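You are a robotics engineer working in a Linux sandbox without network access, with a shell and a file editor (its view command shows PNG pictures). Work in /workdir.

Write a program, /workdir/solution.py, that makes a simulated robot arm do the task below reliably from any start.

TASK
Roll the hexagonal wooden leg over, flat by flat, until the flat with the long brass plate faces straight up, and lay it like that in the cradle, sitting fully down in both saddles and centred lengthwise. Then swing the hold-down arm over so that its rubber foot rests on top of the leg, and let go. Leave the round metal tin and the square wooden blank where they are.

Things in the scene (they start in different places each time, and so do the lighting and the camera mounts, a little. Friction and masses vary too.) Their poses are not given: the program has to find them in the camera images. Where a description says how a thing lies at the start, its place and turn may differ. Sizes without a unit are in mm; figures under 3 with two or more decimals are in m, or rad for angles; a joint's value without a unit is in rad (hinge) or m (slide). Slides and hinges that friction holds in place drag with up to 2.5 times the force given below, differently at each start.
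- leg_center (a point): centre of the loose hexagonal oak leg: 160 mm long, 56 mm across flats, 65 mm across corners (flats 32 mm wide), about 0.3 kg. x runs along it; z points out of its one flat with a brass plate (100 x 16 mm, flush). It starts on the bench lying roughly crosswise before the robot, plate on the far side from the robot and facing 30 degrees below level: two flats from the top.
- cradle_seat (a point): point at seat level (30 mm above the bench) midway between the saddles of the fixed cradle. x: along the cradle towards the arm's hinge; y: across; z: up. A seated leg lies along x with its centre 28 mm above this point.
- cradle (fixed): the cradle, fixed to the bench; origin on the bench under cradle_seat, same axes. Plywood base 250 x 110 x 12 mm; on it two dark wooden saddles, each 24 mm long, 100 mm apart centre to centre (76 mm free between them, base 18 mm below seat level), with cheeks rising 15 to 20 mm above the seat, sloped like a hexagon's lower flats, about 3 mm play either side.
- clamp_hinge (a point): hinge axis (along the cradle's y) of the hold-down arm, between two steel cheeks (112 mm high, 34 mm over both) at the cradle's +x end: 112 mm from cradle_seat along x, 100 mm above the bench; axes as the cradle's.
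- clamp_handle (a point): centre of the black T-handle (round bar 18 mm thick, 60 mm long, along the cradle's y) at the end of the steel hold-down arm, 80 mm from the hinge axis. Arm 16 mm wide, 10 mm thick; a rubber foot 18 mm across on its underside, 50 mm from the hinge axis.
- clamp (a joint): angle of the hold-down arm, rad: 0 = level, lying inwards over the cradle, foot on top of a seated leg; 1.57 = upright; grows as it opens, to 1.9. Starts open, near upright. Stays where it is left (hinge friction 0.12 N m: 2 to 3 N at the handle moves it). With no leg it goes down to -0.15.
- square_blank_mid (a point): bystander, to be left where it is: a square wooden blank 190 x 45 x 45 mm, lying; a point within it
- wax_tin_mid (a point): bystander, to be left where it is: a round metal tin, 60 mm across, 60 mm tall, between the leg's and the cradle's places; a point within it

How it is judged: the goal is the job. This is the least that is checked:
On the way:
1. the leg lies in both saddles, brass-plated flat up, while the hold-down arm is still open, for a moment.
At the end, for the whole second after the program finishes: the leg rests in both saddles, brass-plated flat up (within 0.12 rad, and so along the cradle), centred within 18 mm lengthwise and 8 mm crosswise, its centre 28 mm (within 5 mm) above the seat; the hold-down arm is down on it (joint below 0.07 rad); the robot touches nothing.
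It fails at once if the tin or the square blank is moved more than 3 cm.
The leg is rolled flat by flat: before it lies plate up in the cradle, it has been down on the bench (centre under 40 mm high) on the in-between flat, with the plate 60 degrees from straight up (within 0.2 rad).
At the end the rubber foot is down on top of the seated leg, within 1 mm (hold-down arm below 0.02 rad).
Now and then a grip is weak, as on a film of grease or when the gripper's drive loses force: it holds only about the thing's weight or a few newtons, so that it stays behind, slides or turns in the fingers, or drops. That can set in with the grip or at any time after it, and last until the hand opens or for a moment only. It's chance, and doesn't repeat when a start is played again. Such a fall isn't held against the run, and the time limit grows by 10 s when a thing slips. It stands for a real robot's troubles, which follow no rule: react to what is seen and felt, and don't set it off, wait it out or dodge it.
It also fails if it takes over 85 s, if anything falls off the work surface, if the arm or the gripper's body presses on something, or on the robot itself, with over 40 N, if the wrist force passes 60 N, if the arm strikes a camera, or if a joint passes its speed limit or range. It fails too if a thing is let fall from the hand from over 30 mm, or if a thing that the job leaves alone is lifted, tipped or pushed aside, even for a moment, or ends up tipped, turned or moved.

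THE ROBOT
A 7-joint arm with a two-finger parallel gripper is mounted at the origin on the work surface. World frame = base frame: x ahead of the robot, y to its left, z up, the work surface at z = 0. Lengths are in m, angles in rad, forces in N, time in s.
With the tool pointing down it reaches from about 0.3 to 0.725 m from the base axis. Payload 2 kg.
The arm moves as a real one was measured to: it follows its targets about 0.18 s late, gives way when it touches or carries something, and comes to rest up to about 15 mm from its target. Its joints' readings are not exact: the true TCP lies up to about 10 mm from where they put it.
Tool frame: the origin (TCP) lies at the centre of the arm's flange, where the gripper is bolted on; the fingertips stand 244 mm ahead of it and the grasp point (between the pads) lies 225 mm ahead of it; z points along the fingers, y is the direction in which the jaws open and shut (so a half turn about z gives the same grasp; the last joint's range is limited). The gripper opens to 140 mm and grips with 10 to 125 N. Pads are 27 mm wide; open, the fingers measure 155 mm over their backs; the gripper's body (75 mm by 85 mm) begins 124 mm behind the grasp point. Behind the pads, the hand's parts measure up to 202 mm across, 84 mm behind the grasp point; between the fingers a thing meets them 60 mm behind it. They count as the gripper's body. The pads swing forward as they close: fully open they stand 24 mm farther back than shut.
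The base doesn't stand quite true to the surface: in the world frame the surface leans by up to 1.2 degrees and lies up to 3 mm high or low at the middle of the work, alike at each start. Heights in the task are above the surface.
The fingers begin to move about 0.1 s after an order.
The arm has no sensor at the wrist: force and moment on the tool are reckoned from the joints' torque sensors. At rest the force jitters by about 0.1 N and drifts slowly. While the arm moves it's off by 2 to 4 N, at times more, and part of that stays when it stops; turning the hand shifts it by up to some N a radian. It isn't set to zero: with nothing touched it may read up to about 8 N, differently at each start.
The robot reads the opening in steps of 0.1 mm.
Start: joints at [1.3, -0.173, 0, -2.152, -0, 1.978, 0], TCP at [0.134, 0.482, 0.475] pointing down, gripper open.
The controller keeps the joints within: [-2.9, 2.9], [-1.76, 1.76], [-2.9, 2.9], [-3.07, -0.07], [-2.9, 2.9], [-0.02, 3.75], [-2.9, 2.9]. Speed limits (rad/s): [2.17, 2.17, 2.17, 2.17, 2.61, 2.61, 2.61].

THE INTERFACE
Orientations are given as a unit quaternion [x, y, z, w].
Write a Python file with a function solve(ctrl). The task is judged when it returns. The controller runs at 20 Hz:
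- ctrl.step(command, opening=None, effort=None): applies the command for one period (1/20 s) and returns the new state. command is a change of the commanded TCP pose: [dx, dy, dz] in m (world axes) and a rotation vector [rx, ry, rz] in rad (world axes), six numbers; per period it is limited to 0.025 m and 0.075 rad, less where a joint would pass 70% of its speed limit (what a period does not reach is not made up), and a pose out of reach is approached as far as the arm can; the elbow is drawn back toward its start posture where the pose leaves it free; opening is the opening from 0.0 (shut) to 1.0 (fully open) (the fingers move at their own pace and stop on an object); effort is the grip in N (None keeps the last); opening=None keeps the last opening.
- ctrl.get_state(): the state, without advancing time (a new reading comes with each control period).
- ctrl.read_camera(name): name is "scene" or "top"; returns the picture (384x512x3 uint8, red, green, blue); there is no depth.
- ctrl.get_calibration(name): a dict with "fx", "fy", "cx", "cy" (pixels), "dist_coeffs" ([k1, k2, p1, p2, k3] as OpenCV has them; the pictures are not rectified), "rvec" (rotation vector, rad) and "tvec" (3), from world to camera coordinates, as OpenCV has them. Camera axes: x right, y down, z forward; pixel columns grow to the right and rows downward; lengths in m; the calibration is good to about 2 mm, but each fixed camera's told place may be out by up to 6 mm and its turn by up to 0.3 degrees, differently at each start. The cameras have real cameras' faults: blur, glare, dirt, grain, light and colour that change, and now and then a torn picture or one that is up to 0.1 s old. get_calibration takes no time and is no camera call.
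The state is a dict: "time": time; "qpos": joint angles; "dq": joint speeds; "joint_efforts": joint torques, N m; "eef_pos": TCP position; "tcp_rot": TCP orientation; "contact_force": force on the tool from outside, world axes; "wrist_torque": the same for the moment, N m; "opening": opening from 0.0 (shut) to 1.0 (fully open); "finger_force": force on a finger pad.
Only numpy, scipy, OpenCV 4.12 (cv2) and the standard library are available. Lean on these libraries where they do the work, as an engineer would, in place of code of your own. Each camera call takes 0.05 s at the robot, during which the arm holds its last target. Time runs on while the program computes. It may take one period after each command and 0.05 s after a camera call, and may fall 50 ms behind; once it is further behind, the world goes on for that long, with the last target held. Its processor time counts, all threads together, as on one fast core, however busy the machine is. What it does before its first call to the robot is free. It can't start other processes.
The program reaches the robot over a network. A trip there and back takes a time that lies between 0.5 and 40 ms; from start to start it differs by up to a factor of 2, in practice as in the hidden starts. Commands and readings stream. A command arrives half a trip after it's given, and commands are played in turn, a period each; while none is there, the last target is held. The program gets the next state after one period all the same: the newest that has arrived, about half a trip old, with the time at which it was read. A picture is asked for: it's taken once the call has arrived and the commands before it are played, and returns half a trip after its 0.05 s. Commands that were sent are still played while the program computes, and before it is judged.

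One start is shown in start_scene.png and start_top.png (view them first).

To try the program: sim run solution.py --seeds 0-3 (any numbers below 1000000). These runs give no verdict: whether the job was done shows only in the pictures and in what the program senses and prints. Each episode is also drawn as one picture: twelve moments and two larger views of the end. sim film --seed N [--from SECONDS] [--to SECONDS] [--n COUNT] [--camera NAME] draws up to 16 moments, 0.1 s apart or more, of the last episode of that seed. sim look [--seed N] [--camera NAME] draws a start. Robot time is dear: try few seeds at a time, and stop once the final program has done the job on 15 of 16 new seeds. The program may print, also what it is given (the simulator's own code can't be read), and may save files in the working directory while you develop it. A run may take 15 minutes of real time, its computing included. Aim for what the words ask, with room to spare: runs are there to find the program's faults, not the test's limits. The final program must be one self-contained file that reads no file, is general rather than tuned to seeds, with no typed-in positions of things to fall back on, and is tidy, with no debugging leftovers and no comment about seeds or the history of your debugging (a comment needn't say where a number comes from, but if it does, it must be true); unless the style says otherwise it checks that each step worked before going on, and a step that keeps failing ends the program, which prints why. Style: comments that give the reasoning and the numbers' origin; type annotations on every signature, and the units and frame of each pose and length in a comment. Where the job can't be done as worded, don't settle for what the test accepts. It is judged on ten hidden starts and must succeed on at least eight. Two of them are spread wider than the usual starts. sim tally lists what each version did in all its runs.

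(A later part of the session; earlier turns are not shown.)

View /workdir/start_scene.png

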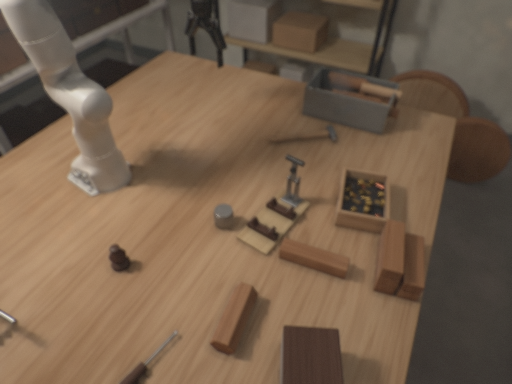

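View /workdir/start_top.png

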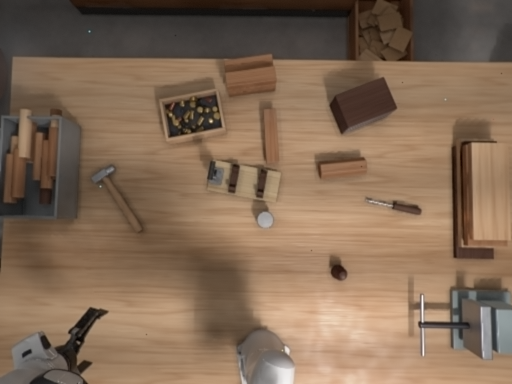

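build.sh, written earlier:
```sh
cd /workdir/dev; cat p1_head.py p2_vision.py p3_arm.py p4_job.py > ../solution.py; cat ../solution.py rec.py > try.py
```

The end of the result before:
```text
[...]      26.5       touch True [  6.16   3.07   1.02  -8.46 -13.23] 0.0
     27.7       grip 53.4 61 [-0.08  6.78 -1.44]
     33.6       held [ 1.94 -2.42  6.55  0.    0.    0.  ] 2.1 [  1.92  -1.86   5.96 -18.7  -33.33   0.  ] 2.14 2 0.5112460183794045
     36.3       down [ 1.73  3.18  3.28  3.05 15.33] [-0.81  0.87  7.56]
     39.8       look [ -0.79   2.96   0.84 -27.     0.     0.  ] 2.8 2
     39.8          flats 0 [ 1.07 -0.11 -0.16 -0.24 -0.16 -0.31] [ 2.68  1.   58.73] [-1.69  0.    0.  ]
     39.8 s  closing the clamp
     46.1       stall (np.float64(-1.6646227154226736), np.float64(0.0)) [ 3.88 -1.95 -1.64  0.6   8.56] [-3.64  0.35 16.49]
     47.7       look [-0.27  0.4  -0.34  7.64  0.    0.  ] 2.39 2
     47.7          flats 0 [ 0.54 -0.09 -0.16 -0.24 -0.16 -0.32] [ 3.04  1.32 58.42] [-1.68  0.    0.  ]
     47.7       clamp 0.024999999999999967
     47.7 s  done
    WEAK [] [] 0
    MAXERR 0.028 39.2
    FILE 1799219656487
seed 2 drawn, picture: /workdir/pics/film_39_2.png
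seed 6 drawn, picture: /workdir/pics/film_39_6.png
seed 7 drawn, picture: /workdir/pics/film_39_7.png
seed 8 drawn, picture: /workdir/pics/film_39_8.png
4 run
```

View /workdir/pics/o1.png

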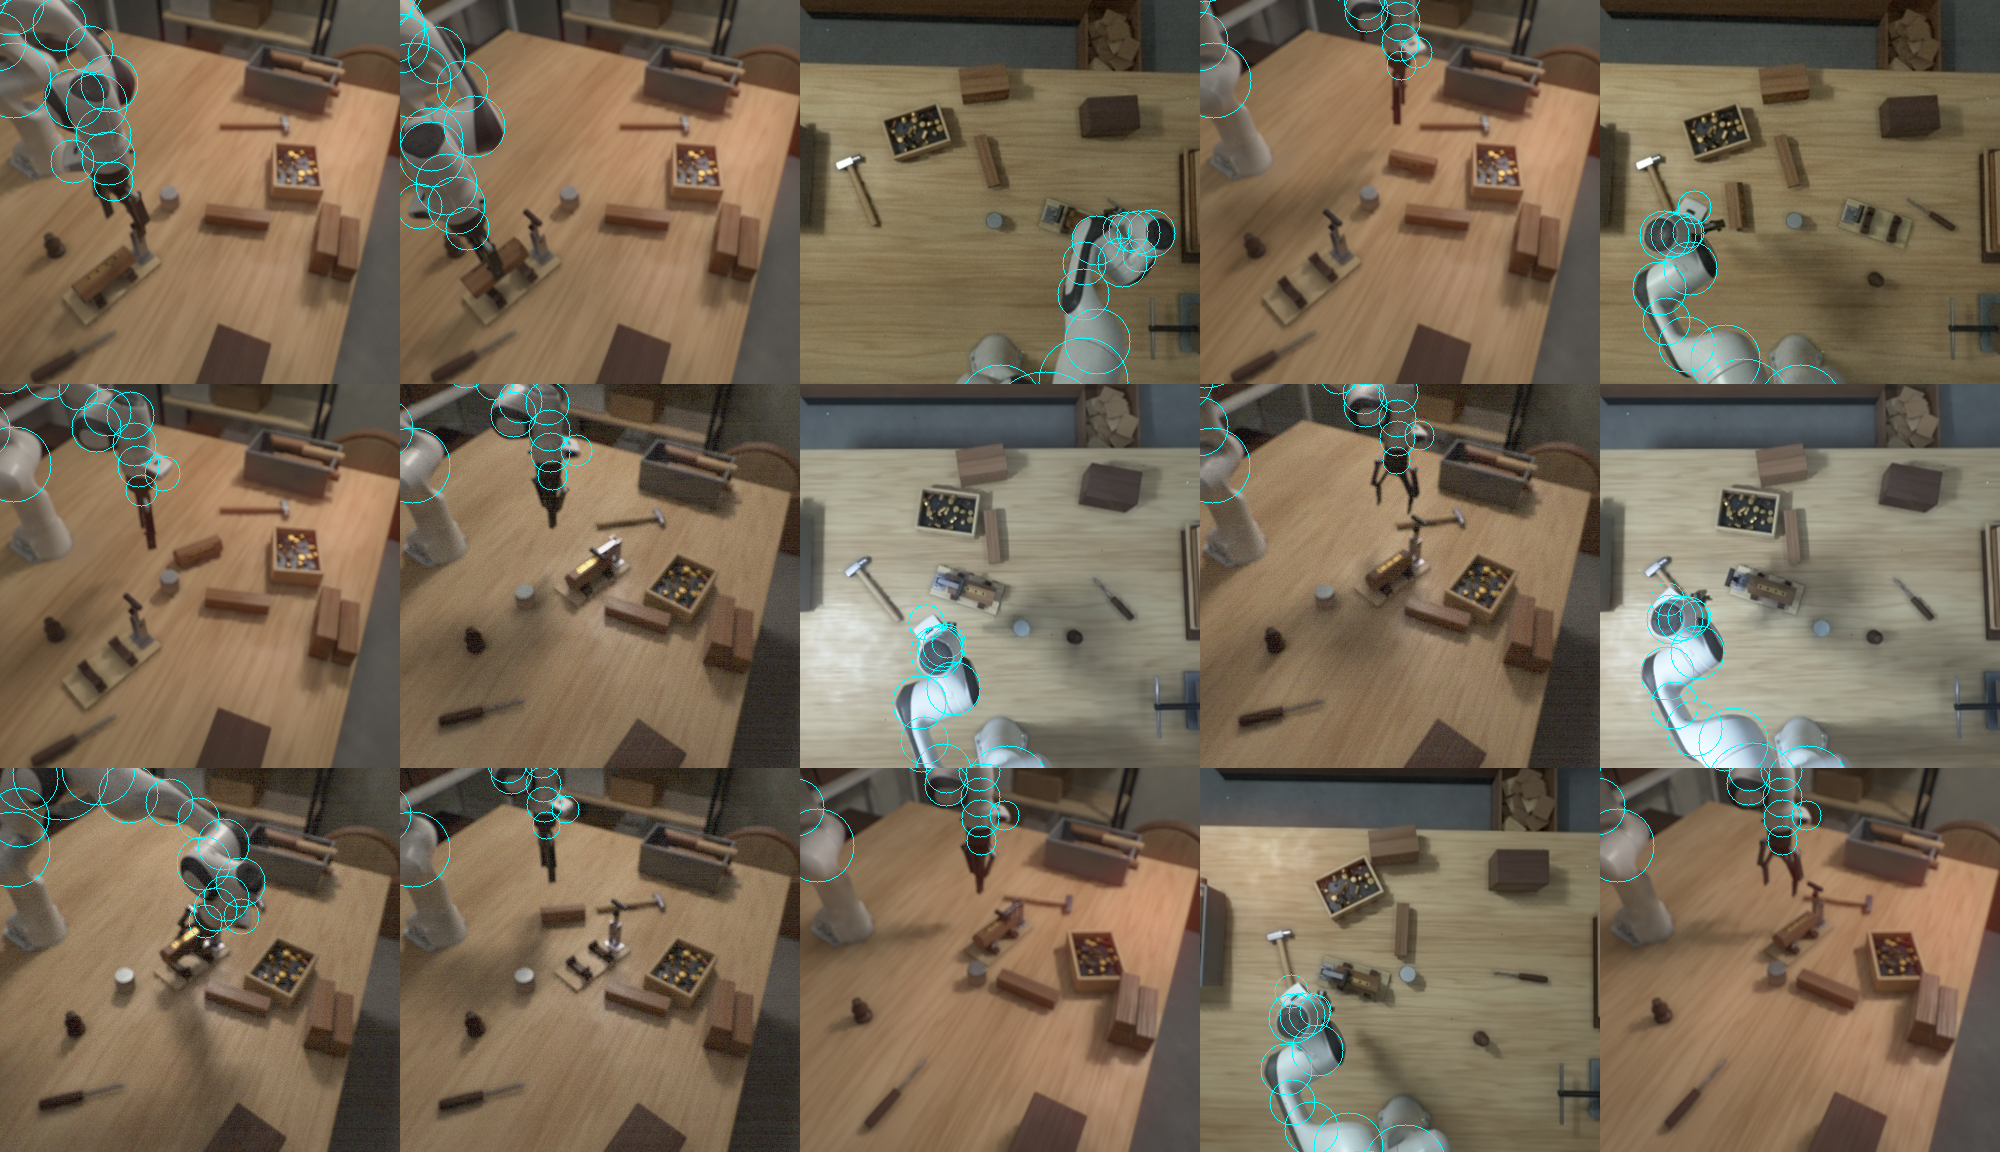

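```bash
cd /workdir/dev; cat > inj.sh <<'E'
# inj.sh name seed stage ticks_after extra_mm duration_ticks   (stage: corner | roll1 | last)
cd /workdir/dev; cat try.py > inj_$1.py; cat >> inj_$1.py <<EOF
_st = dict(n=0, left=None, stage=None)
_rep = Job.report
def _report(j, t):
    _rep(j, t)
    for k, v in (('moving the leg', 'corner'), ('by one flat', 'roll1'), ('last flat', 'last')):
        if k in t: _st['stage'] = v
Job.report = _report
def INJECT(s, opening, effort):
    if _st['left'] is None and _st['stage'] == '$3' and s.arm.holding:
        _st['n'] += 1
        if _st['n'] > $4:
            _st['left'] = $6; _st['w'] = s.arm.width() + $5 / 1000; print('INJECT at', s.arm.state['time'], s.arm.pose())
    if _st['left'] and s.arm.holding:
        _st['left'] -= 1
        return max(opening, _st['w'] / .14), effort
    if _st['left']: _st['left'] = 0
    return opening, effort
EOF
cd ..; sim run dev/inj_$1.py --seeds $2 > dev/inj_$1.log 2>&1
E
mv ../data/run_* ../data/old/
sh inj.sh A 6 corner 25 12 5; sh inj.sh B 7 roll1 26 12 5; sh inj.sh C 8 last 68 12 5; sh inj.sh D 6 last 86 12 5; cat inj_[A-D].log | cut -c1-200
```

```text
seed 6: ran (47.15 s, 2.41 s of it while the program computed)
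  peaks (forces smoothed over 0.04 s; joint_speed as a share of its limit): {'wrist_N': 19.08, 'joint_speed': 0.48}
  printed:
      0.0       plan [(17.2, np.float64(-0.92), False), (30.8, np.float64(2.22), False), (71.5, np.float64(-0.92), True)] [ 0.48 -0.12  0.03  2.22  0.    0.  ] [0.33 0.22 0.04 0.59 0.  ]
      0.0 s  moving the leg to where it can be rolled
      5.1       touch True [  3.59  -0.58   3.76 -17.46  -7.28] 0.0
      6.3       grip 61.8 61 [-0.88 -5.    1.66]
    INJECT at 7.5583 [ 0.36 -0.11  0.12 -0.7  -0.01]
      7.9 s  the grip went weak
      8.0 s  setting the leg down to grip it afresh
      8.1 s  the leg slipped out of the fingers
     10.4       look [  -2.97  -78.56    0.49 -177.57    0.      0.  ] 2.02 2
     10.4          flats -1 [-0.4  -0.14 -0.04 -0.02  0.    0.04] [-212.66  154.12   28.73] [-0.33  0.    0.  ]
     10.4       plan [(37.6, np.float64(-0.33), False), (90.2, np.float64(-0.33), True), (107.4, np.float64(2.81), False)] [ 0.35 -0.04  0.03  2.81 -0.   -0.  ] [0.33 0.22 0.04 0.59 0.  ]
     10.4 s  moving the leg to where it can be rolled
     14.6       touch True [-1.44  2.37  1.41  1.28  4.96] 0.03
     15.8       grip 61.8 61 [ 0.85 -3.16 -1.76]
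     18.9       down [ 1.11  2.58 -2.04  2.31  3.83] [-2.45 -3.79  8.12]
     21.1       look [-2.22 -0.44 -1.89  5.36  0.    0.  ] 2.19 2
     21.1          flats -1 [-0.46 -0.55 -0.32 -0.16 -0.08 -0.01] [ 46.31 216.07  25.67] [0.59 0.   0.  ]
     21.1       plan [(2.9, np.float64(0.59), True), (16.2, np.float64(0.59), False), (162.1, np.float64(-2.55), False)] [ 0.33  0.22  0.03  3.74 -0.   -0.  ] None
     21.1 s  rolling the last flat and taking the leg to the cradle
     24.5       touch True [ 2.51  0.45 -1.46 -1.3  -3.89] 0.0
     25.7       grip 53.7 60 [ 1.94 -0.28 -2.18]
     30.0       held [-0.6  12.19 -2.85  0.    0.    0.  ] 2.06 [-0.88 11.94 -3.72 16.22 27.73  0.  ] 2.06 2 0.5291065148593826
     33.1       down [ 2.44 -0.03 -5.53 -2.26 -0.78] [ 1.23 -0.04  6.26]
     36.6       look [-0.31  1.05 -1.85  2.84  0.    0.  ] 2.41 2
     36.6          flats 0 [ 0.67 -0.15 -0.16 -0.24 -0.16 -0.1 ] [ 1.22  0.54 56.02] [1.4 0.  0. ]
     36.6 s  closing the clamp
     43.5       stall (np.float64(1.3969980369537733), np.float64(0.0)) [ 1.43 -2.94  0.26 -0.23 -5.49] [-2.86 -5.13 16.37]
     45.1       look [-1.09 -0.3   0.43 10.85  0.    0.  ] 2.21 2
     45.1          flats 0 [ 0.54 -0.26 -0.16 -0.24 -0.16 -0.15] [ 0.73  1.53 56.38] [1.41 0.   0.  ]
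     45.1       clamp 0.024999999999999967
     45.1 s  done
    WEAK [(7.71, 0, 69.7), (7.76, 0, 73.7), (7.81, 0, 73.8)] [(8.06, 0, 41.0)] 8
    MAXERR 0.039 8.1
    FILE 1799219780099
seed 6 drawn, picture: /workdir/pics/film_40_6.png
1 run
seed 7: ran (59.63 s, 2.42 s of it while the program computed)
  peaks (forces smoothed over 0.04 s; joint_speed as a share of its limit): {'wrist_N': 15.41, 'joint_speed': 0.67}
  printed:
      0.0       plan [(21.6, np.float64(-1.88), False), (21.6, np.float64(1.26), False), (116.9, np.float64(1.26), True)] [ 0.43 -0.17  0.03  4.4  -0.   -0.  ] [ 0.52 -0.18  0.04 -1.07 -0.  ]
      0.0 s  moving the leg to where it can be rolled
      5.7       touch True [  3.31  -0.57   2.14 -14.03  -2.52] 0.0
      7.0       grip 61.7 61 [-3.35 -2.31  0.63]
      9.3       down [ 1.16 -0.56  4.85  5.91 -0.73] [-0.37 -0.21  1.51]
     11.7       look [-2.56  1.3   1.96  0.76  0.    0.  ] 1.99 2
     11.7          flats -2 [-0.49 -0.31 -0.16 -0.08  0.   -0.22] [-326.86  209.45   32.63] [-1.07  0.    0.  ]
     11.7       plan [(7.7, np.float64(-1.07), True), (18.7, np.float64(-1.07), False), (28.6, np.float64(2.07), False)] [ 0.52 -0.17  0.03  2.07 -0.   -0.  ] None
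     11.7 s  rolling the leg by one flat
     14.9       touch True [  8.18  -1.67   2.92  -1.53 -12.3 ] 0.0
     16.2       grip 53.3 62 [-0.89 -2.48  0.71]
    INJECT at 17.475 [ 0.53 -0.18  0.07 -1.07 -0.19]
     18.0 s  the leg slipped out of the fingers
     20.1       look [ 14.26  10.22   3.18 -28.82   0.     0.  ] 2.09 2
     20.1          flats -2 [-0.44 -0.14 -0.04 -0.02  0.   -0.13] [-324.05  193.09   34.34] [-1.09  0.    0.  ]
     20.1       plan [(7.7, np.float64(-1.09), True), (18.9, np.float64(-1.09), False), (25.9, np.float64(2.05), False)] [ 0.54 -0.17  0.03  2.05 -0.   -0.  ] None
     20.1 s  rolling the leg by one flat
     24.7       touch True [ 2.56 -3.16 -2.57  3.07 -1.49] 0.0
     25.9       grip 53.5 60 [-1.47 -2.38 -1.26]
     29.6       down [-5.94  3.8  -1.49 -1.64  3.41] [-1.35 -0.78  2.7 ]
     32.2       look [ -0.13  -2.38   3.   -35.45   0.     0.  ] 1.85 2
     32.2          flats -1 [-0.43 -0.23 -0.24 -0.16 -0.08  0.2 ] [-325.15  198.88   34.2 ] [-1.13  0.    0.  ]
     32.2       plan [(7.9, np.float64(-1.13), True), (18.8, np.float64(-1.13), False), (24.3, np.float64(2.01), False)] [ 0.53 -0.17  0.03  2.01 -0.   -0.  ] None
     32.2 s  rolling the last flat and taking the leg to the cradle
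     36.1       touch True [ 6.35 -3.33  0.08 -6.71 -5.23] 0.0
     37.3       grip 53.3 61 [-0.11 -3.8  -2.23]
     42.1       held [ 2.63 -5.68  0.    0.    0.    0.  ] 2.19 [  1.93  -9.93   0.   -16.93 -63.06   0.  ] 2.22 1 0.2622573178754866
     45.8       down [ 3.21  1.92  1.12  6.18 21.25] [-2.08 -2.35  9.27]
     48.6       look [ -0.99  -3.08  -2.04 -30.     0.     0.  ] 2.44 2
     48.6          flats 0 [ 0.99 -0.17 -0.16 -0.24 -0.16 -0.13] [-2.81  1.64 55.55] [-1.37  0.    0.  ]
     48.6 s  closing the clamp
     55.5       stall (np.float64(-1.3420613657280933), np.float64(0.0)) [ 5.15 -0.18 -1.19  0.42 12.19] [-0.83 -1.08 16.13]
     57.4       look [-0.03 -0.48  0.17 12.68  0.    0.  ] 2.15 2
     57.4          flats 0 [ 0.65 -0.19 -0.16 -0.24 -0.16 -0.16] [-3.36  1.81 55.86] [-1.36  0.    0.  ]
     57.4       clamp -2.7755575615628914e-17
     57.4 s  done
    WEAK [(17.62, 0, 61.2), (17.68, 0, 65.2), (17.73, 0, 65.3)] [(17.98, 34, 33.4)] 8
    MAXERR 0.025 48.4
    FILE 1799219901671
seed 7 drawn, picture: /workdir/pics/film_41_7.png
1 run
seed 8: ran (74.23 s, 2.83 s of it while the program computed)
  peaks (forces smoothed over 0.04 s; joint_speed as a share of its limit): {'wrist_N': 17.21, 'joint_speed': 0.54}
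  printed:
      0.0       plan [(19.6, np.float64(-1.06), False), (27.9, np.float64(-1.06), True), (111.9, np.float64(2.08), False)] [0.51 0.22 0.03 2.08 0.   0.  ] [ 0.52  0.25  0.04 -0.04 -0.  ]
      0.0 s  moving the leg to where it can be rolled
      4.8       touch True [  4.75   3.25   4.12 -22.76  -3.46] 0.0
      6.1       grip 61.7 61 [2.36 6.48 0.08]
      9.0       down [ 2.28  1.06 -2.64  4.88  2.83] [-1.1   0.64  8.83]
     11.8       look [-2.37 -2.39 -5.67 -7.73  0.    0.  ] 2.14 2
     11.8          flats -2 [-0.47 -0.48 -0.16 -0.08  0.   -0.09] [466.63  73.4   18.86] [-0.05  0.    0.  ]
     11.8       plan [(6.8, np.float64(-0.05), True), (17.4, np.float64(-0.05), False), (145.2, np.float64(3.09), False)] [ 0.52  0.25  0.02  3.09 -0.   -0.  ] None
     11.8 s  rolling the leg by one flat
     14.7       touch True [ 0.11  4.79  3.9  -2.9  -3.31] 0.0
     15.8       grip 53.5 62 [-0.69  6.09 -1.07]
     19.8       down [-0.85  0.77 -1.79 -5.32  5.07] [ 0.21 -0.    3.01]
     22.4       look [  6.29   1.01  -4.49 -22.61   0.     0.  ] 2.03 2
     22.4          flats -1 [-0.34 -0.39 -0.25 -0.16 -0.08  0.02] [470.18  66.18  20.54] [-0.07  0.    0.  ]
     22.4       plan [(6.2, np.float64(-0.07), True), (17.4, np.float64(-0.07), False), (141.9, np.float64(3.07), False)] [ 0.52  0.25  0.02  3.07 -0.   -0.  ] None
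     22.4 s  rolling the last flat and taking the leg to the cradle
     26.1       touch True [  5.73   2.53  -0.96  -9.21 -12.14] 0.0
     27.3       grip 53.4 62 [-1.24  6.23 -2.42]
    INJECT at 30.6583 [ 0.52  0.21  0.27 -0.21  0.54]
     31.0 s  the grip went weak
     31.1 s  setting the leg down to grip it afresh
     31.2 s  the leg slipped out of the fingers
     33.4       look [   4.69    4.34   -2.66 -318.9     0.      0.  ] 1.72 2
     33.4          flats 1 [-0.32  0.13 -0.04 -0.06 -0.04 -0.09] [279.09  68.86  22.55] [-0.95  0.    0.  ]
     33.4       plan [(21.0, np.float64(2.19), False), (112.0, np.float64(-0.95), False), (189.7, np.float64(-0.95), True)] [ 0.5   0.06  0.03  2.19 -0.   -0.  ] [0.55 0.23 0.04 0.89 0.  ]
     33.4 s  moving the leg to where it can be rolled
     39.0       touch True [ 3.49  0.88 -0.74  3.77  1.83] 0.0
     40.2       grip 61.8 61 [ 4.26 -0.86 -0.25]
     43.7       down [ 3.15  1.   -3.79 -2.54 -1.33] [-0.35  0.67  4.77]
     46.4       look [ 0.88  1.86 -8.81 -0.43  0.    0.  ] 2.21 2
     46.4          flats -1 [-0.41 -0.41 -0.25 -0.16 -0.08  0.06] [449.56  29.26  16.16] [0.89 0.   0.  ]
     46.4       plan [(6.8, np.float64(0.89), True), (17.8, np.float64(0.89), False), (147.3, np.float64(-2.25), False)] [ 0.56  0.23  0.02  4.03 -0.   -0.  ] None
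     46.4 s  rolling the last flat and taking the leg to the cradle
     49.2       touch True [-1.9   1.5   4.15 -1.25 -0.58] 0.0
     50.4       grip 53.5 61 [-2.34  3.51 -2.68]
     56.8       held [ 3.64 -1.76  9.36  0.    0.    0.  ] 2.14 [ 3.57 -1.68  9.03 -1.82 -3.14  0.  ] 2.14 2 0.5252702930999334
     60.6       down [ 2.62  2.53  3.21  9.4  24.39] [-3.79  1.92  8.6 ]
     64.2       look [-1.48  3.06  0.72 -8.69  0.    0.  ] 2.77 2
     64.2          flats 0 [ 1.08 -0.12 -0.16 -0.24 -0.16 -0.3 ] [ 2.8   1.61 58.82] [-1.66  0.    0.  ]
     64.2 s  closing the clamp
     70.6       stall (np.float64(-1.6646227154226736), np.float64(0.0)) [ 3.97 -1.79 -1.83  0.72  8.79] [-3.47  0.93 16.15]
     72.1       look [-0.52  0.19 -0.69  7.79  0.    0.  ] 2.37 2
     72.1          flats 0 [ 0.59 -0.11 -0.16 -0.24 -0.16 -0.27] [ 3.27  2.15 57.89] [-1.66  0.    0.  ]
     72.1       clamp 0.024999999999999967
     72.1 s  done
    WEAK [(30.81, 0, 61.3), (30.86, 0, 65.3), (30.91, 0, 65.4)] [(31.16, 0, 32.6)] 8
    MAXERR 0.034 31.2
    FILE 1799220028097
seed 8 drawn, picture: /workdir/pics/film_42_8.png
1 run
seed 6: ran (70.91 s, 3.01 s of it while the program computed)
  peaks (forces smoothed over 0.04 s; joint_speed as a share of its limit): {'wrist_N': 16.24, 'joint_speed': 0.5}
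  printed:
      0.0       plan [(17.2, np.float64(-0.92), False), (30.8, np.float64(2.22), False), (71.5, np.float64(-0.92), True)] [ 0.48 -0.12  0.03  2.22  0.    0.  ] [0.33 0.22 0.04 0.59 0.  ]
      0.0 s  moving the leg to where it can be rolled
      5.3       touch True [  3.6   -0.58   3.77 -17.41  -7.26] 0.0
      6.5       grip 61.8 61 [-1.43 -5.59  0.92]
     10.5       down [ 3.55  1.81  0.78 16.63  5.28] [-0.68  1.45 11.56]
     12.8       look [-3.47 -3.47 -1.13  5.28  0.    0.  ] 1.99 2
     12.8          flats -2 [-0.43 -0.47 -0.21 -0.08  0.   -0.1 ] [ 42.41 214.42  27.11] [0.61 0.   0.  ]
     12.8       plan [(2.9, np.float64(0.61), True), (16.5, np.float64(0.61), False), (155.0, np.float64(-2.53), False)] [ 0.33  0.22  0.03  3.75 -0.   -0.  ] None
     12.8 s  rolling the leg by one flat
     16.2       touch True [ 2.67  0.51 -1.49 -1.32 -4.12] 0.0
     17.4       grip 53.6 60 [ 0.36 -1.26 -0.49]
     20.9       down [-1.76  1.42 -1.11  5.44 11.95] [ 0.35 -0.92  2.92]
     23.6       look [ 1.76  7.65 -2.04  4.    0.    0.  ] 2.19 2
     23.6          flats -1 [-0.32 -0.38 -0.29 -0.16 -0.08  0.  ] [ 53.2  213.18  25.68] [0.62 0.   0.  ]
     23.6       plan [(2.9, np.float64(0.62), True), (15.0, np.float64(0.62), False), (157.0, np.float64(-2.52), False)] [ 0.34  0.23  0.03  3.76 -0.   -0.  ] None
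     23.6 s  rolling the last flat and taking the leg to the cradle
     27.0       touch True [ 1.81  2.74  1.45 -1.75 -5.14] 0.0
     28.2       grip 53.6 62 [ 1.04 -1.8   0.45]
     32.4       held [ 0.81  8.73 -0.88  0.    0.    0.  ] 2.09 [  0.91   9.24  -1.72  -7.31 -12.48   0.  ] 2.09 2 0.5300932782577175
    INJECT at 32.8833 [0.54 0.1  0.11 1.39 0.53]
     33.4 s  the leg slipped out of the fingers
     36.2       look [-24.72  22.56  -2.22   8.57   0.     0.  ] 1.52 2
     36.2          flats 1 [ 0.02  0.1  -0.04 -0.06 -0.04 -0.11] [-29.22  16.78  25.45] [1.4 0.  0. ]
     36.2       plan [(16.1, np.float64(1.4), False), (18.4, np.float64(-1.74), False), (758.4, np.float64(4.55), False)] [ 0.52  0.11  0.03  4.55 -0.   -0.  ] [0.33 0.22 0.04 0.59 0.  ]
     36.2 s  moving the leg to where it can be rolled
     39.4       touch False [ 2.3   0.5   5.68 -1.15  8.67] -0.029102013643241262
     40.2       grip 62.5 60 [ 0.99 -1.04  5.12]
     44.7       down [  1.92   0.79 -21.52  -2.22  -2.14] [-2.87 -1.    9.  ]
     47.0       look [ -6.9   -0.97  -4.66 -42.52   0.     0.  ] 1.44 2
     47.0          flats 0 [ 0.35 -0.34 -0.13 -0.16 -0.24 -0.16] [ 46.41 223.99  24.65] [0.54 0.   0.  ]
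     47.0       plan [(3.0, np.float64(0.54), True), (4.2, np.float64(0.54), True), (8.4, np.float64(3.68), True)] [ 0.32  0.22  0.02  3.68 -0.   -0.  ] None
     47.0 s  taking the leg to the cradle
     50.8       touch True [ 2.25  1.82 -0.18  1.25  4.98] 0.0
     52.0       grip 53.3 60 [-1.14  0.41  0.36]
     54.1       held [ 1.29 -1.5   0.    0.    0.    0.  ] 2.03 [ 1.45 -1.69  0.   31.66 55.76  0.  ] 2.04 1 0.5162999026473732
     56.9       down [ 5.12  0.59 -1.36 -4.08 -1.98] [0.65 0.23 5.92]
     60.5       look [ 2.91  0.55 -0.66 13.56  0.    0.  ] 2.38 2
     60.5          flats 0 [ 0.77 -0.27 -0.16 -0.24 -0.16 -0.07] [ 1.06 -2.88 57.4 ] [1.41 0.   0.  ]
     60.5 s  closing the clamp
     67.3       stall (np.float64(1.3969980369537733), np.float64(0.0)) [ 1.43 -2.44 -0.99  0.84 -6.78] [-1.91 -4.97 16.13]
     68.9       look [-0.31  0.46  0.02  3.5   0.    0.  ] 2.18 2
     68.9          flats 0 [ 0.41 -0.21 -0.16 -0.24 -0.16 -0.13] [ 1.37 -2.35 57.33] [1.41 0.   0.  ]
     68.9       clamp -2.7755575615628914e-17
     68.9 s  done
    WEAK [(6.68, 38, 62.5), (6.73, 29, 62.7), (33.03, 0, 61.6)] [(33.38, 0, 32.8)] 10
    MAXERR 0.022 41.9
    FILE 1799220165523
seed 6 drawn, picture: /workdir/pics/film_43_6.png
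1 run
```

```bash
cd /workdir; cat dev/p1_head.py dev/p2_vision.py
```

```bash
cd /workdir; cat dev/p3_arm.py
```

```bash
cd /workdir; cat dev/p4_job.py; cat dev/rec.py dev/inj.sh dev/build.sh; sim tally
```

```text
"""Roll a hexagonal leg plate-up, lay it in its cradle and swing the hold-down arm onto it.

Plan
  1. Find the cradle, the leg and the things to keep clear of in both cameras.
  2. Grip the leg from above, across its corners, and move it to a free spot at which the hand can
     lean both ways. The cameras and the arm disagree by up to 2 cm; an upright grip tolerates that,
     and afterwards the arm knows in its own terms where the leg lies.
  3. Grip two opposite flats with the hand leaning 30 degrees, lean it 30 degrees the other way and
     set the leg down: one flat.
  4. Roll the last flat likewise, keep hold, line the leg up over the cradle by camera, and lower it.
  5. Push the hold-down arm over with the shut fingers until it stalls on the leg.
After each grip the cameras tell how the leg lies, and the next move is chosen from that, so a leg
that slipped or fell is picked up again wherever it is.

Conventions: m, rad, N, s; world (= base) frame unless a comment names another.
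  hand pose  [x, y, z, yaw, lean]: the grasp point; the heading of the tool's x axis (not wrapped, so
             that it tracks the last joint); the turn about that axis away from pointing down.
  body pose  [x, y, z, yaw, pitch, roll]: a thing's origin and its z-y-x Euler angles.
  flats      turn of the plate from straight up about the leg's heading, in steps of 60 degrees.
A positive lean, or number of flats, is to the right of the heading.
"""
from __future__ import annotations

from collections import deque
from dataclasses import dataclass, field
from itertools import permutations
from typing import Any, Callable, Sequence

import cv2
import numpy as np
from scipy import fft, ndimage
from scipy.optimize import differential_evolution
from scipy.spatial.transform import Rotation

Array = np.ndarray
cv2.setNumThreads(1)  # all threads' time counts, so more of them gain nothing

# Sizes from the task's description, m.
LEG_LENGTH = 0.160
LEG_FLATS = 0.056
LEG_CORNERS = LEG_FLATS / np.cos(np.pi / 6)
PLATE_LENGTH, PLATE_WIDTH = 0.100, 0.016
SEAT_HEIGHT = 0.030                     # above the bench
CHEEK_HEIGHT = 0.050                    # the saddles' cheeks, above the bench
HINGE = np.array([0.112, 0.0, 0.100])   # cradle frame
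HANDLE_ARM = 0.080                      # hinge axis to the handle's centre
HANDLE_RADIUS = 0.009
TIN_RADIUS, TIN_HEIGHT = 0.030, 0.060
BLANK_LENGTH, BLANK_SIDE = 0.190, 0.045
GRASP_AHEAD = 0.225                     # TCP to grasp point
TIP_AHEAD = 0.019                       # grasp point to the shut fingertips
FINGER_THICKNESS = 0.0075
FULL_OPENING = 0.140
PERIOD = 0.05                           # s
FLAT = np.pi / 3                        # rad from one flat to the next
LEAN = FLAT / 2                         # rad; puts the pads parallel to a lying leg's flats
UP = np.array([0.0, 0.0, 1.0])


class GiveUp(Exception):
    """The job cannot go on; the message says why."""


def wrap(angle: Any, period: float = 2 * np.pi) -> Any:
    """The angle (rad) nearest zero that differs from `angle` by whole periods."""
    return (angle + period / 2) % period - period / 2


def heading(yaw: float) -> Array:
    """Level unit vector (world) of a yaw (rad)."""
    return np.array([np.cos(yaw), np.sin(yaw), 0.0])


def to_world(poses: Array, points: Array) -> Array:
    """Points (n, 3; m, body frame) placed at each of the body poses (p, 6): (p, n, 3; m, world)."""
    poses = np.atleast_2d(poses)
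    turns = Rotation.from_euler("ZYX", poses[:, 3:]).as_matrix()
    return points @ turns.transpose(0, 2, 1) + poses[:, None, :3]


def to_body(pose: Array, points: Array) -> Array:
    """Points (m, world) in the frame of the body pose (m)."""
    return (points - pose[:3]) @ Rotation.from_euler("ZYX", pose[3:]).as_matrix()


# ---------------------------------------------------------------------------------------------------
# Cameras
# ---------------------------------------------------------------------------------------------------

class Camera:
    """A fixed camera and the features of its latest picture."""

    # From colour relative to the bare bench to brightness, redness and saturation. The last two are
    # zero on the bench, lit or in shadow. The weights suit the colours seen in practice pictures: a
    # white veil (glare, dirt) leaves the redness about zero, and the leg stands out in it about as
    # much as in brightness.
    FEATURES = np.array([[1 / 3, 1 / 3, 1 / 3], [5, -8, 3], [1, 0, -1]])

    def __init__(self, ctrl: Any, name: str) -> None:
        self.ctrl, self.name = ctrl, name
        cal = ctrl.get_calibration(name)
        self.matrix = np.array([[cal["fx"], 0, cal["cx"]], [0, cal["fy"], cal["cy"]], [0, 0, 1]])
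        self.distortion = np.asarray(cal["dist_coeffs"], float)
        self.turn = cv2.Rodrigues(np.asarray(cal["rvec"], float))[0]  # world to camera
        self.eye = -self.turn.T @ np.asarray(cal["tvec"], float)      # m, world
        self.bench: Array | None = None                               # the bare bench's colours
        self.features = self.slopes = self.hue = np.empty(0)          # of the latest picture

    def project(self, points: Array) -> Array:
        """Pixels in the rectified picture of points (..., 3; m, world)."""
        rays = (points - self.eye) @ (self.matrix @ self.turn).T
        return (rays[..., :2] / rays[..., 2:]).astype(np.float32)

    def sample(self, layer: Array, points: Array) -> Array:
        """A layer of the picture at a 2-D array of points (m, world)."""
        return cv2.remap(layer, self.project(points), None, cv2.INTER_LINEAR, borderMode=cv2.BORDER_REPLICATE)

    def capture(self) -> None:
        """Take a new picture: the median of three, which drops a torn or stale one."""
        a, b, c = (self.ctrl.read_camera(self.name) for _ in range(3))
        median = np.maximum(np.minimum(a, b), np.minimum(np.maximum(a, b), c))
        picture = cv2.undistort(median, self.matrix, self.distortion)
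        if self.bench is None:
            # Taken once, while the arm is out of view; the window is wider than anything on the bench.
            small = cv2.resize(picture, None, fx=0.25, fy=0.25, interpolation=cv2.INTER_AREA)
            self.bench = cv2.resize(cv2.medianBlur(small, 21), picture.shape[1::-1]) + np.float32(4)
        relative = cv2.GaussianBlur(picture.astype(np.float32), (0, 0), 0.6) / self.bench
        relative /= np.median(relative[::6, ::6], axis=(0, 1))  # light and colour drift
        self.features = cv2.transform(relative, self.FEATURES)
        self.slopes = np.stack([cv2.Sobel(self.features, -1, 1, 0, scale=1 / 8),
                                cv2.Sobel(self.features, -1, 0, 1, scale=1 / 8)])
        # Redness per brightness, which shade does not change: about 0.5 on oak, 0 on the bench and on
        # grey things, below 0 on brass and plywood. The floor keeps the grain in black parts down.
        smooth = cv2.GaussianBlur(self.features, (0, 0), 0.7)
        self.hue = np.clip(smooth[..., 1] / np.maximum(smooth[..., 0], 0.3), -0.6, 0.6)


# ---------------------------------------------------------------------------------------------------
# Wire models, fitted to the edges in the pictures
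# ---------------------------------------------------------------------------------------------------

def prism(outline: Sequence[Sequence[float]], x0: float, x1: float) -> Array:
    """Wire model of a prism from x0 to x1 with an anticlockwise (y, z) outline (m, body frame).

    Each row holds the two ends of a piece of edge and the normals of the two faces that meet there.
    The pieces are short, so that a finger or a smudge spoils only a few of them.
    """
    corners = np.asarray(outline, float)
    sides = np.roll(corners, -1, axis=0) - corners
    normals = np.c_[np.zeros(len(sides)), sides[:, 1], -sides[:, 0]]
    pieces = []
    for i, (a, side) in enumerate(zip(corners, sides)):
        for start, end, other in (([x0, *a], [x1, *a], normals[i - 1]),
                                  ([x0, *a], [x0, *(a + side)], [-1, 0, 0]),
                                  ([x1, *a], [x1, *(a + side)], [1, 0, 0])):
            count = int(np.ceil(np.linalg.norm(np.subtract(end, start)) / 0.045))
            stops = np.linspace(start, end, count + 1)
            pieces += [[p, q, normals[i], other] for p, q in zip(stops, stops[1:])]
    return np.array(pieces)


def box(x0: float, x1: float, width: float, z0: float, z1: float) -> Array:
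    """Wire model of a box centred on y = 0 (m, body frame)."""
    return prism([(-width / 2, z0), (width / 2, z0), (width / 2, z1), (-width / 2, z1)], x0, x1)


@dataclass
class Model:
    """A thing's looks, in its body frame (m)."""
    light: Array = field(default_factory=lambda: np.empty((0, 4, 3)))  # wires that show all their edges
    dark: Array = field(default_factory=lambda: np.empty((0, 4, 3)))   # wires that show only their outline
    dots: Array = field(default_factory=lambda: np.empty((0, 7)))      # point, normal, weight of the hue there

    def scorer(self, camera: Camera, guess: Array) -> Callable[[Array], Array]:
        """A function that rates body poses (p, 6) near `guess` by the camera's picture."""
        eye = to_body(guess, camera.eye)
        wires = np.concatenate([self.light, self.dark])
        facing = np.einsum("nk,nfk->nf", eye - wires[:, 0], wires[:, 2:]) > 0
        edges = wires[(facing.sum(axis=1) == 1) | (facing.all(axis=1) & (np.arange(len(wires)) < len(self.light))), :2]
        cosines = self.dots[:, 3:6] @ eye / np.linalg.norm(eye)
        dots, weights = self.dots[cosines > 0, :3], (cosines * self.dots[:, 6])[cosines > 0]

        def score(poses: Array) -> Array:
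            """Edges count about 1 where they fit, the hue somewhat more."""
            total = edge_score(camera, edges, poses) if len(edges) else 0.0
            return total + camera.sample(camera.hue, to_world(poses, dots)) @ weights if len(dots) else total

        return score


def edge_score(camera: Camera, edges: Array, poses: Array) -> Array:
    """How well edges (n, 2, 3; m, body frame) lie on the picture's at each body pose (p, 6)."""
    ends = camera.project(to_world(poses, edges.reshape(-1, 3))).reshape(len(poses), -1, 2, 2)
    run = ends[:, :, 1] - ends[:, :, 0]
    length = np.linalg.norm(run, axis=-1) + 1e-6
    stops = np.float32([0.125, 0.375, 0.625, 0.875])
    pixels = ends[:, :, 0] + stops[:, None, None, None] * run
    du, dv = (cv2.remap(slope, pixels.reshape(-1, len(edges), 2), None, cv2.INTER_LINEAR)
              .reshape(len(stops), len(poses), -1, 3).mean(axis=0) for slope in camera.slopes)
    across = np.linalg.norm(du * run[..., 1:] - dv * run[..., :1], axis=-1) / length
    # The logarithm mutes the wood's grain and keeps one hard shadow from outvoting several faint edges.
    return (length * np.log1p((across / 0.06) ** 2)).sum(axis=1) / length.sum(axis=1)


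def leg_model(flats: int | None, edges: bool = True) -> Model:
    """The leg's looks, with its plate at `flats` if that is known.

    Without `edges` the fit is coarser, but is not drawn to the strong edges of the hand.
    """
    dots = []
    for flat in range(6):
        turn = Rotation.from_euler("x", flat * FLAT)
        x, y = (grid.ravel() for grid in np.meshgrid(np.arange(-0.076, 0.08, 0.008), [-0.012, -0.004, 0.004, 0.012]))
        weights = np.ones(len(x))
        if flats is not None and flat == flats % 6:
            # Brass against the wood round it tells the most, as it does not depend on the background.
            weights = np.where((np.abs(x) < PLATE_LENGTH / 2) & (np.abs(y) < PLATE_WIDTH / 2), -3.0, 2.0)
        points = turn.apply(np.c_[x, y, np.full(len(x), LEG_FLATS / 2)])
        dots.append(np.c_[points, np.tile(turn.apply(UP), (len(x), 1)), weights])
    for side in (-1, 1):
        dots += [[[side * LEG_LENGTH / 2, r * np.cos(a), r * np.sin(a), side, 0, 0, 3.5]]
                 for r in (0.012, 0.025) for a in FLAT * np.arange(6)]
    dots = np.concatenate(dots) * [1, 1, 1, 1, 1, 1, 0.02]
    outline = [(LEG_CORNERS / 2 * np.cos(a), LEG_CORNERS / 2 * np.sin(a)) for a in FLAT * np.arange(6)]
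    return Model(prism(outline, -LEG_LENGTH / 2, LEG_LENGTH / 2), dots=dots) if edges else Model(dots=dots)


LEG_OUTLINE = Model(leg_model(None).light)
BLANK = Model(box(-BLANK_LENGTH / 2, BLANK_LENGTH / 2, BLANK_SIDE, -BLANK_SIDE / 2, BLANK_SIDE / 2))
# The base's offset, the saddles' width and the hinge's steel foot were measured in practice pictures.
BASE_CENTRE = 0.016  # m along the cradle's x
CRADLE = Model(box(BASE_CENTRE - 0.125, BASE_CENTRE + 0.125, 0.110, 0.0, 0.012),
               np.concatenate([box(0.038, 0.062, 0.098, 0.012, SEAT_HEIGHT),
                               box(-0.062, -0.038, 0.098, 0.012, SEAT_HEIGHT),
                               box(0.090, 0.136, 0.060, 0.012, 0.016)]))


def fit(cameras: Sequence[Camera], model: Model, guess: Array, leeway: Any) -> tuple[Array, float]:
    """The best body pose near `guess`, and its score.

    `leeway` gives how far (m, rad) each of the six numbers may differ either way, or, as rows of six,
    the directions in which they may differ together.
    """
    leeway = np.diag(leeway) if np.ndim(leeway) == 1 else np.asarray(leeway)
    leeway = leeway[leeway.any(axis=1)]
    scorers = [model.scorer(camera, guess) for camera in cameras]

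    def cost(shares: Array) -> Array:
        """For shares of the leeway (one set a column); a slight pull to the guess settles what none can see."""
        poses = guess + shares.T @ leeway
        return 0.02 * (shares ** 2).sum(axis=0) - np.mean([score(poses) for score in scorers], axis=0)

    best = differential_evolution(cost, [(-1, 1)] * len(leeway), popsize=16, maxiter=6 * len(leeway), tol=0,
                                  vectorized=True, updating="deferred", polish=False, rng=0)
    return guess + best.x @ leeway, -best.fun


# ---------------------------------------------------------------------------------------------------
# Searching the bench
# ---------------------------------------------------------------------------------------------------

CELL = 0.005  # m; the plan view covers the part of the bench that the arm can reach, with a border
PLAN = np.stack(np.meshgrid(0.15 + CELL * np.arange(150), -0.60 + CELL * np.arange(240), indexing="ij"), axis=-1)
PLAN_RANGE = np.linalg.norm(PLAN, axis=-1)  # m from the base's axis
# Offsets (m) from a stencil's middle, wrapped round as the Fourier transform wants them.
STENCIL = np.fft.ifftshift(PLAN - PLAN[75, 120], axes=(0, 1))
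YAWS = np.radians(np.arange(0, 360, 10))


def plan_view(camera: Camera, height: float) -> Array:
    """The camera's features on the plan's cells, for things `height` (m) above the bench."""
    return camera.sample(camera.features, np.dstack([PLAN, np.full(PLAN.shape[:2], height)]))


def rectangle(grid: Array, yaw: float, centre: float, length: float, width: float) -> Array:
    """Cover (0 to 1) of grid points (m) by a rectangle whose middle is `centre` (m) along `yaw` (rad)."""
    along = np.abs(grid @ heading(yaw)[:2] - centre)
    across = np.abs(grid @ heading(yaw + np.pi / 2)[:2])
    return np.clip((length / 2 - along) / CELL + 0.5, 0, 1) * np.clip((width / 2 - across) / CELL + 0.5, 0, 1)


def stencils(yaws: Array, part: tuple[float, float, float], *holes: tuple[float, float, float]) -> Array:
    """Spectra of a rectangle less its holes (centre, length, width; m) at each yaw (rad)."""
    covers = np.float32([rectangle(STENCIL, yaw, *part) - sum(rectangle(STENCIL, yaw, *hole) for hole in holes)
                         for yaw in yaws])
    return fft.rfft2(covers / covers.sum(axis=(1, 2), keepdims=True)).conj()


# Worked out on loading, when computing takes no robot time.
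SADDLES = [stencils(YAWS, (x, 0.024, 0.090)) for x in (-0.05, 0.05)]
PLYWOOD = stencils(YAWS, (0, 0.2, 0.1), (-0.05, 0.036, 0.1), (0.05, 0.036, 0.1))
HINGE_FOOT = stencils(YAWS, (HINGE[0], 0.045, 0.050))
TIMBER_HALVES = [stencils(YAWS[:18], (x, 0.085, 0.055)) for x in (-0.0425, 0.0425)]
TIMBER_ENDS = [stencils(YAWS[:18], (x, 0.030, 0.055)) for x in (-0.105, 0.105)]
TIMBER_SIDES = [stencils(YAWS[:18] + np.pi / 2, (y, 0.025, 0.170)) for y in (-0.048, 0.048)]


def mean_under(layer: Array, spectra: Array) -> Array:
    """A layer of the plan, averaged under each of the stencils at every cell."""
    return fft.irfft2(fft.rfft2(np.float32(layer)) * spectra)


def peaks(scores: Array, height: float, count: int) -> list[tuple[Array, float]]:
    """The best separate peaks in reach of scores (yaw, row, column): body pose at `height` (m), score."""
    best = scores.max(axis=0) * ((PLAN_RANGE > 0.25) & (PLAN_RANGE < 0.80))
    rows, columns = np.nonzero(best == ndimage.maximum_filter(best, 17))
    order = np.argsort(-best[rows, columns])[:count]
    return [(np.array([*PLAN[i, j], height, YAWS[scores[:, i, j].argmax()], 0.0, 0.0]), best[i, j])
            for i, j in zip(rows[order], columns[order])]


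def guess_cradle(cameras: Sequence[Camera]) -> Array:
    """Rough body pose of the cradle: two dark bars on yellowish plywood, grey steel at one end."""
    brightness, redness, saturation = np.mean([plan_view(c, 0.025) for c in cameras], axis=0).transpose(2, 0, 1)
    lighter_saddle = np.maximum(*(mean_under(brightness, saddle) for saddle in SADDLES))
    scores = mean_under(brightness - 0.6 * redness, PLYWOOD) - lighter_saddle - mean_under(saturation, HINGE_FOOT)
    return peaks(scores, 0.0, 1)[0][0]


def guess_timbers(cameras: Sequence[Camera], height: float, ignore: Array, count: int) -> list[tuple[Array, float]]:
    """Rough body poses and scores of reddish bars like the leg, off the plan's cells in `ignore`."""
    # Clipped, so that neither plywood beside a thing nor a small, very red thing can win.
    redness = np.mean([np.clip(plan_view(c, height)[..., 1], 0, 0.5) for c in cameras], axis=0) * ~ignore
    # The less red half is held against the redder side: a blob or the rim of a large thing scores little.
    halves, ends, sides = ([mean_under(redness, part) for part in parts] for parts in (TIMBER_HALVES, TIMBER_ENDS, TIMBER_SIDES))
    scores = (np.minimum(*halves) + np.mean(halves, axis=0) - np.maximum(*sides) - np.mean(ends, axis=0)) / 2
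    return peaks(scores, height, count)


def find_tin(cameras: Sequence[Camera], ignore: Array) -> Array:
    """The tin's place (x, y; m, world): a grey disc, off the plan's cells in `ignore`."""
    saturation = np.mean([plan_view(c, TIN_HEIGHT)[..., 2] for c in cameras], axis=0)
    radius = np.linalg.norm(STENCIL, axis=-1)
    disc, ring = radius < TIN_RADIUS, (radius > TIN_RADIUS + CELL) & (radius < TIN_RADIUS + 4 * CELL)
    score = mean_under(saturation, fft.rfft2(ring / ring.sum() - disc / disc.sum()))
    score *= ~ignore & (PLAN_RANGE > 0.3) & (PLAN_RANGE < 0.75)
    return PLAN[np.unravel_index(score.argmax(), score.shape)]


def footprint(pose: Array, centre: float, length: float, width: float) -> Array:
    """The plan's cells under a rectangle (m) whose middle is `centre` (m) along a body pose's x."""
    return rectangle(PLAN - pose[:2], pose[3], centre, length, width) > 0


@dataclass
class Scene:
    """Where the things are at the start, as the cameras have it."""
    cradle: Array   # body pose
    leg: Array      # body pose
    blank: Array    # body pose
    tin: Array      # x, y; m, world
    clutter: Array  # the plan's cells that do not look like bare bench


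ROUGH = (0.025, 0.025, 0, 0.2, 0, 0)         # leeway (m, rad) round a guess from the plan view
FINE = (0.008, 0.008, 0.008, 0.05, 0, 0)     # leeway round a first fit; the height takes up the bench's lean


def survey(cameras: Sequence[Camera]) -> Scene:
    """Find everything on the bench, and shift the two cameras so that they agree."""
    def fit_each(model: Model, guess: Array) -> tuple[Array, Array]:
        """Body poses and scores, one per camera."""
        poses, scores = zip(*(fit([camera], model, guess, ROUGH) for camera in cameras))
        return np.array(poses), np.array(scores)

    # Dirt can hide the hinge's foot from the rough search, so both ways round are tried.
    guess = guess_cradle(cameras)
    cradle = max((fit_each(CRADLE, guess + [0, 0, 0, turn, 0, 0]) for turn in (0, np.pi)), key=lambda f: f[1].sum())
    on_cradle = footprint(cradle[0][0], BASE_CENTRE, 0.27, 0.13)

    # The leg and the blank are of the same wood; they are told apart by which model fits which.
    guesses = guess_timbers(cameras, LEG_FLATS / 2, on_cradle, 3)
    legs = [fit_each(LEG_OUTLINE, pose) for pose, _ in guesses]
    blanks = [fit_each(BLANK, np.r_[pose[:2], BLANK_SIDE / 2, pose[3:]]) for pose, _ in guesses]
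    i, j = max(permutations(range(len(guesses)), 2),
               key=lambda pair: guesses[pair[0]][1] * legs[pair[0]][1].sum() * guesses[pair[1]][1] * blanks[pair[1]][1].sum())
    found = [(CRADLE, *cradle), (LEG_OUTLINE, *legs[i]), (BLANK, *blanks[j])]
    if min(scores.max() for _, _, scores in found) < 0.5:  # true fits scored 0.87 and more in practice
        raise GiveUp("the cradle, the leg and the blank were not all recognised")

    # Each camera's told pose is some mm out. Meeting half way also averages their errors.
    half_gap = np.median([poses[1, :3] - poses[0, :3] for _, poses, _ in found], axis=0) / 2
    shifts = [half_gap, -half_gap]
    for camera, shift in zip(cameras, shifts):
        camera.eye += shift
    cradle, leg, blank = (fit(cameras, model, poses[scores.argmax()] + np.r_[shifts[scores.argmax()], 0, 0, 0], FINE)[0]
                          for model, poses, scores in found)
    return Scene(cradle, leg, blank, find_tin(cameras, on_cradle), find_clutter(*cameras, leg))


def find_clutter(top: Camera, side: Camera, leg: Array) -> Array:
    """The plan's cells with anything on them but the leg, which lies at the body pose `leg`."""
    features = cv2.GaussianBlur(plan_view(top, 0.02), (0, 0), 0.7)
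    coloured = (features[..., 0] < 0.45) | (np.abs(features[..., 1]) > 0.3) | (features[..., 2] < -0.3)
    # Sharp edges, and dark things that dirt or glare hides from above. Round the leg, these are its shadow.
    contrast = cv2.morphologyEx(features[..., 0], cv2.MORPH_GRADIENT, np.ones((3, 3)))
    suspect = (contrast > 0.14) | (plan_view(side, 0.02)[..., 0] < 0.4)
    marked = (coloured & ~footprint(leg, 0, LEG_LENGTH + 0.04, LEG_CORNERS + 0.04)
              | suspect & ~footprint(leg, 0, LEG_LENGTH + 0.12, LEG_CORNERS + 0.12))
    labels, _ = ndimage.label(ndimage.binary_closing(marked, iterations=2))
    return (labels > 0) & (np.bincount(labels.ravel()) > 25)[labels]  # specks are grain or dust


def plate_evidence(cameras: Sequence[Camera], leg: Array) -> Array:
    """For 0 to 5 flats: above 0 if that flat of the leg at a body pose shows the plate, below 0 if it is bare."""
    evidence = np.zeros(6)
    strips = [np.array([[x, y, LEG_FLATS / 2] for x in xs for y in (-0.004, 0, 0.004)])
              for xs in (np.linspace(-0.04, 0.04, 12), (-0.070, -0.065, -0.060, 0.060, 0.065, 0.070))]
    for flats in range(6):
        flat = leg + [0, 0, 0, 0, 0, flats * FLAT]
        for camera in cameras:
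            sight = to_body(flat, camera.eye)
            facing = max(sight[2] / np.linalg.norm(sight), 0)
            middle, ends = (camera.sample(camera.features, to_world(flat, strip))[0].mean(axis=0) for strip in strips)
            # In practice the plate lowered the hue by a third of `facing` or more, grain by a quarter at most.
            evidence[flats] += facing * (ends[1] / max(ends[0], 0.4) - middle[1] / max(middle[0], 0.4) - 0.22 * facing)
    return evidence


# A bar along the x axis; turned by a right angle it is the T-handle.
HANDLE = Model(dark=prism([(HANDLE_RADIUS * np.cos(a), HANDLE_RADIUS * np.sin(a)) for a in FLAT * np.arange(6)],
                          -0.03, 0.03))


def clamp_angle(cameras: Sequence[Camera], cradle: Array) -> float:
    """The hold-down arm's angle (rad): where along its arc the cameras see the handle's outline."""
    angles = np.arange(-0.15, 1.95, 0.025)
    poses = np.c_[to_world(cradle, handle_centre(angles))[0], np.tile([cradle[3] + np.pi / 2, 0, 0], (len(angles), 1))]
    # The product, since only the real handle is there for both cameras.
    return float(angles[np.prod([HANDLE.scorer(camera, poses[0])(poses) for camera in cameras], axis=0).argmax()])


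def handle_centre(angles: Array) -> Array:
    """The handle's centre (n, 3; m, cradle frame) at angles (rad) of the hold-down arm."""
    return HINGE + HANDLE_ARM * np.c_[-np.cos(angles), np.zeros(len(angles)), np.sin(angles)]
```

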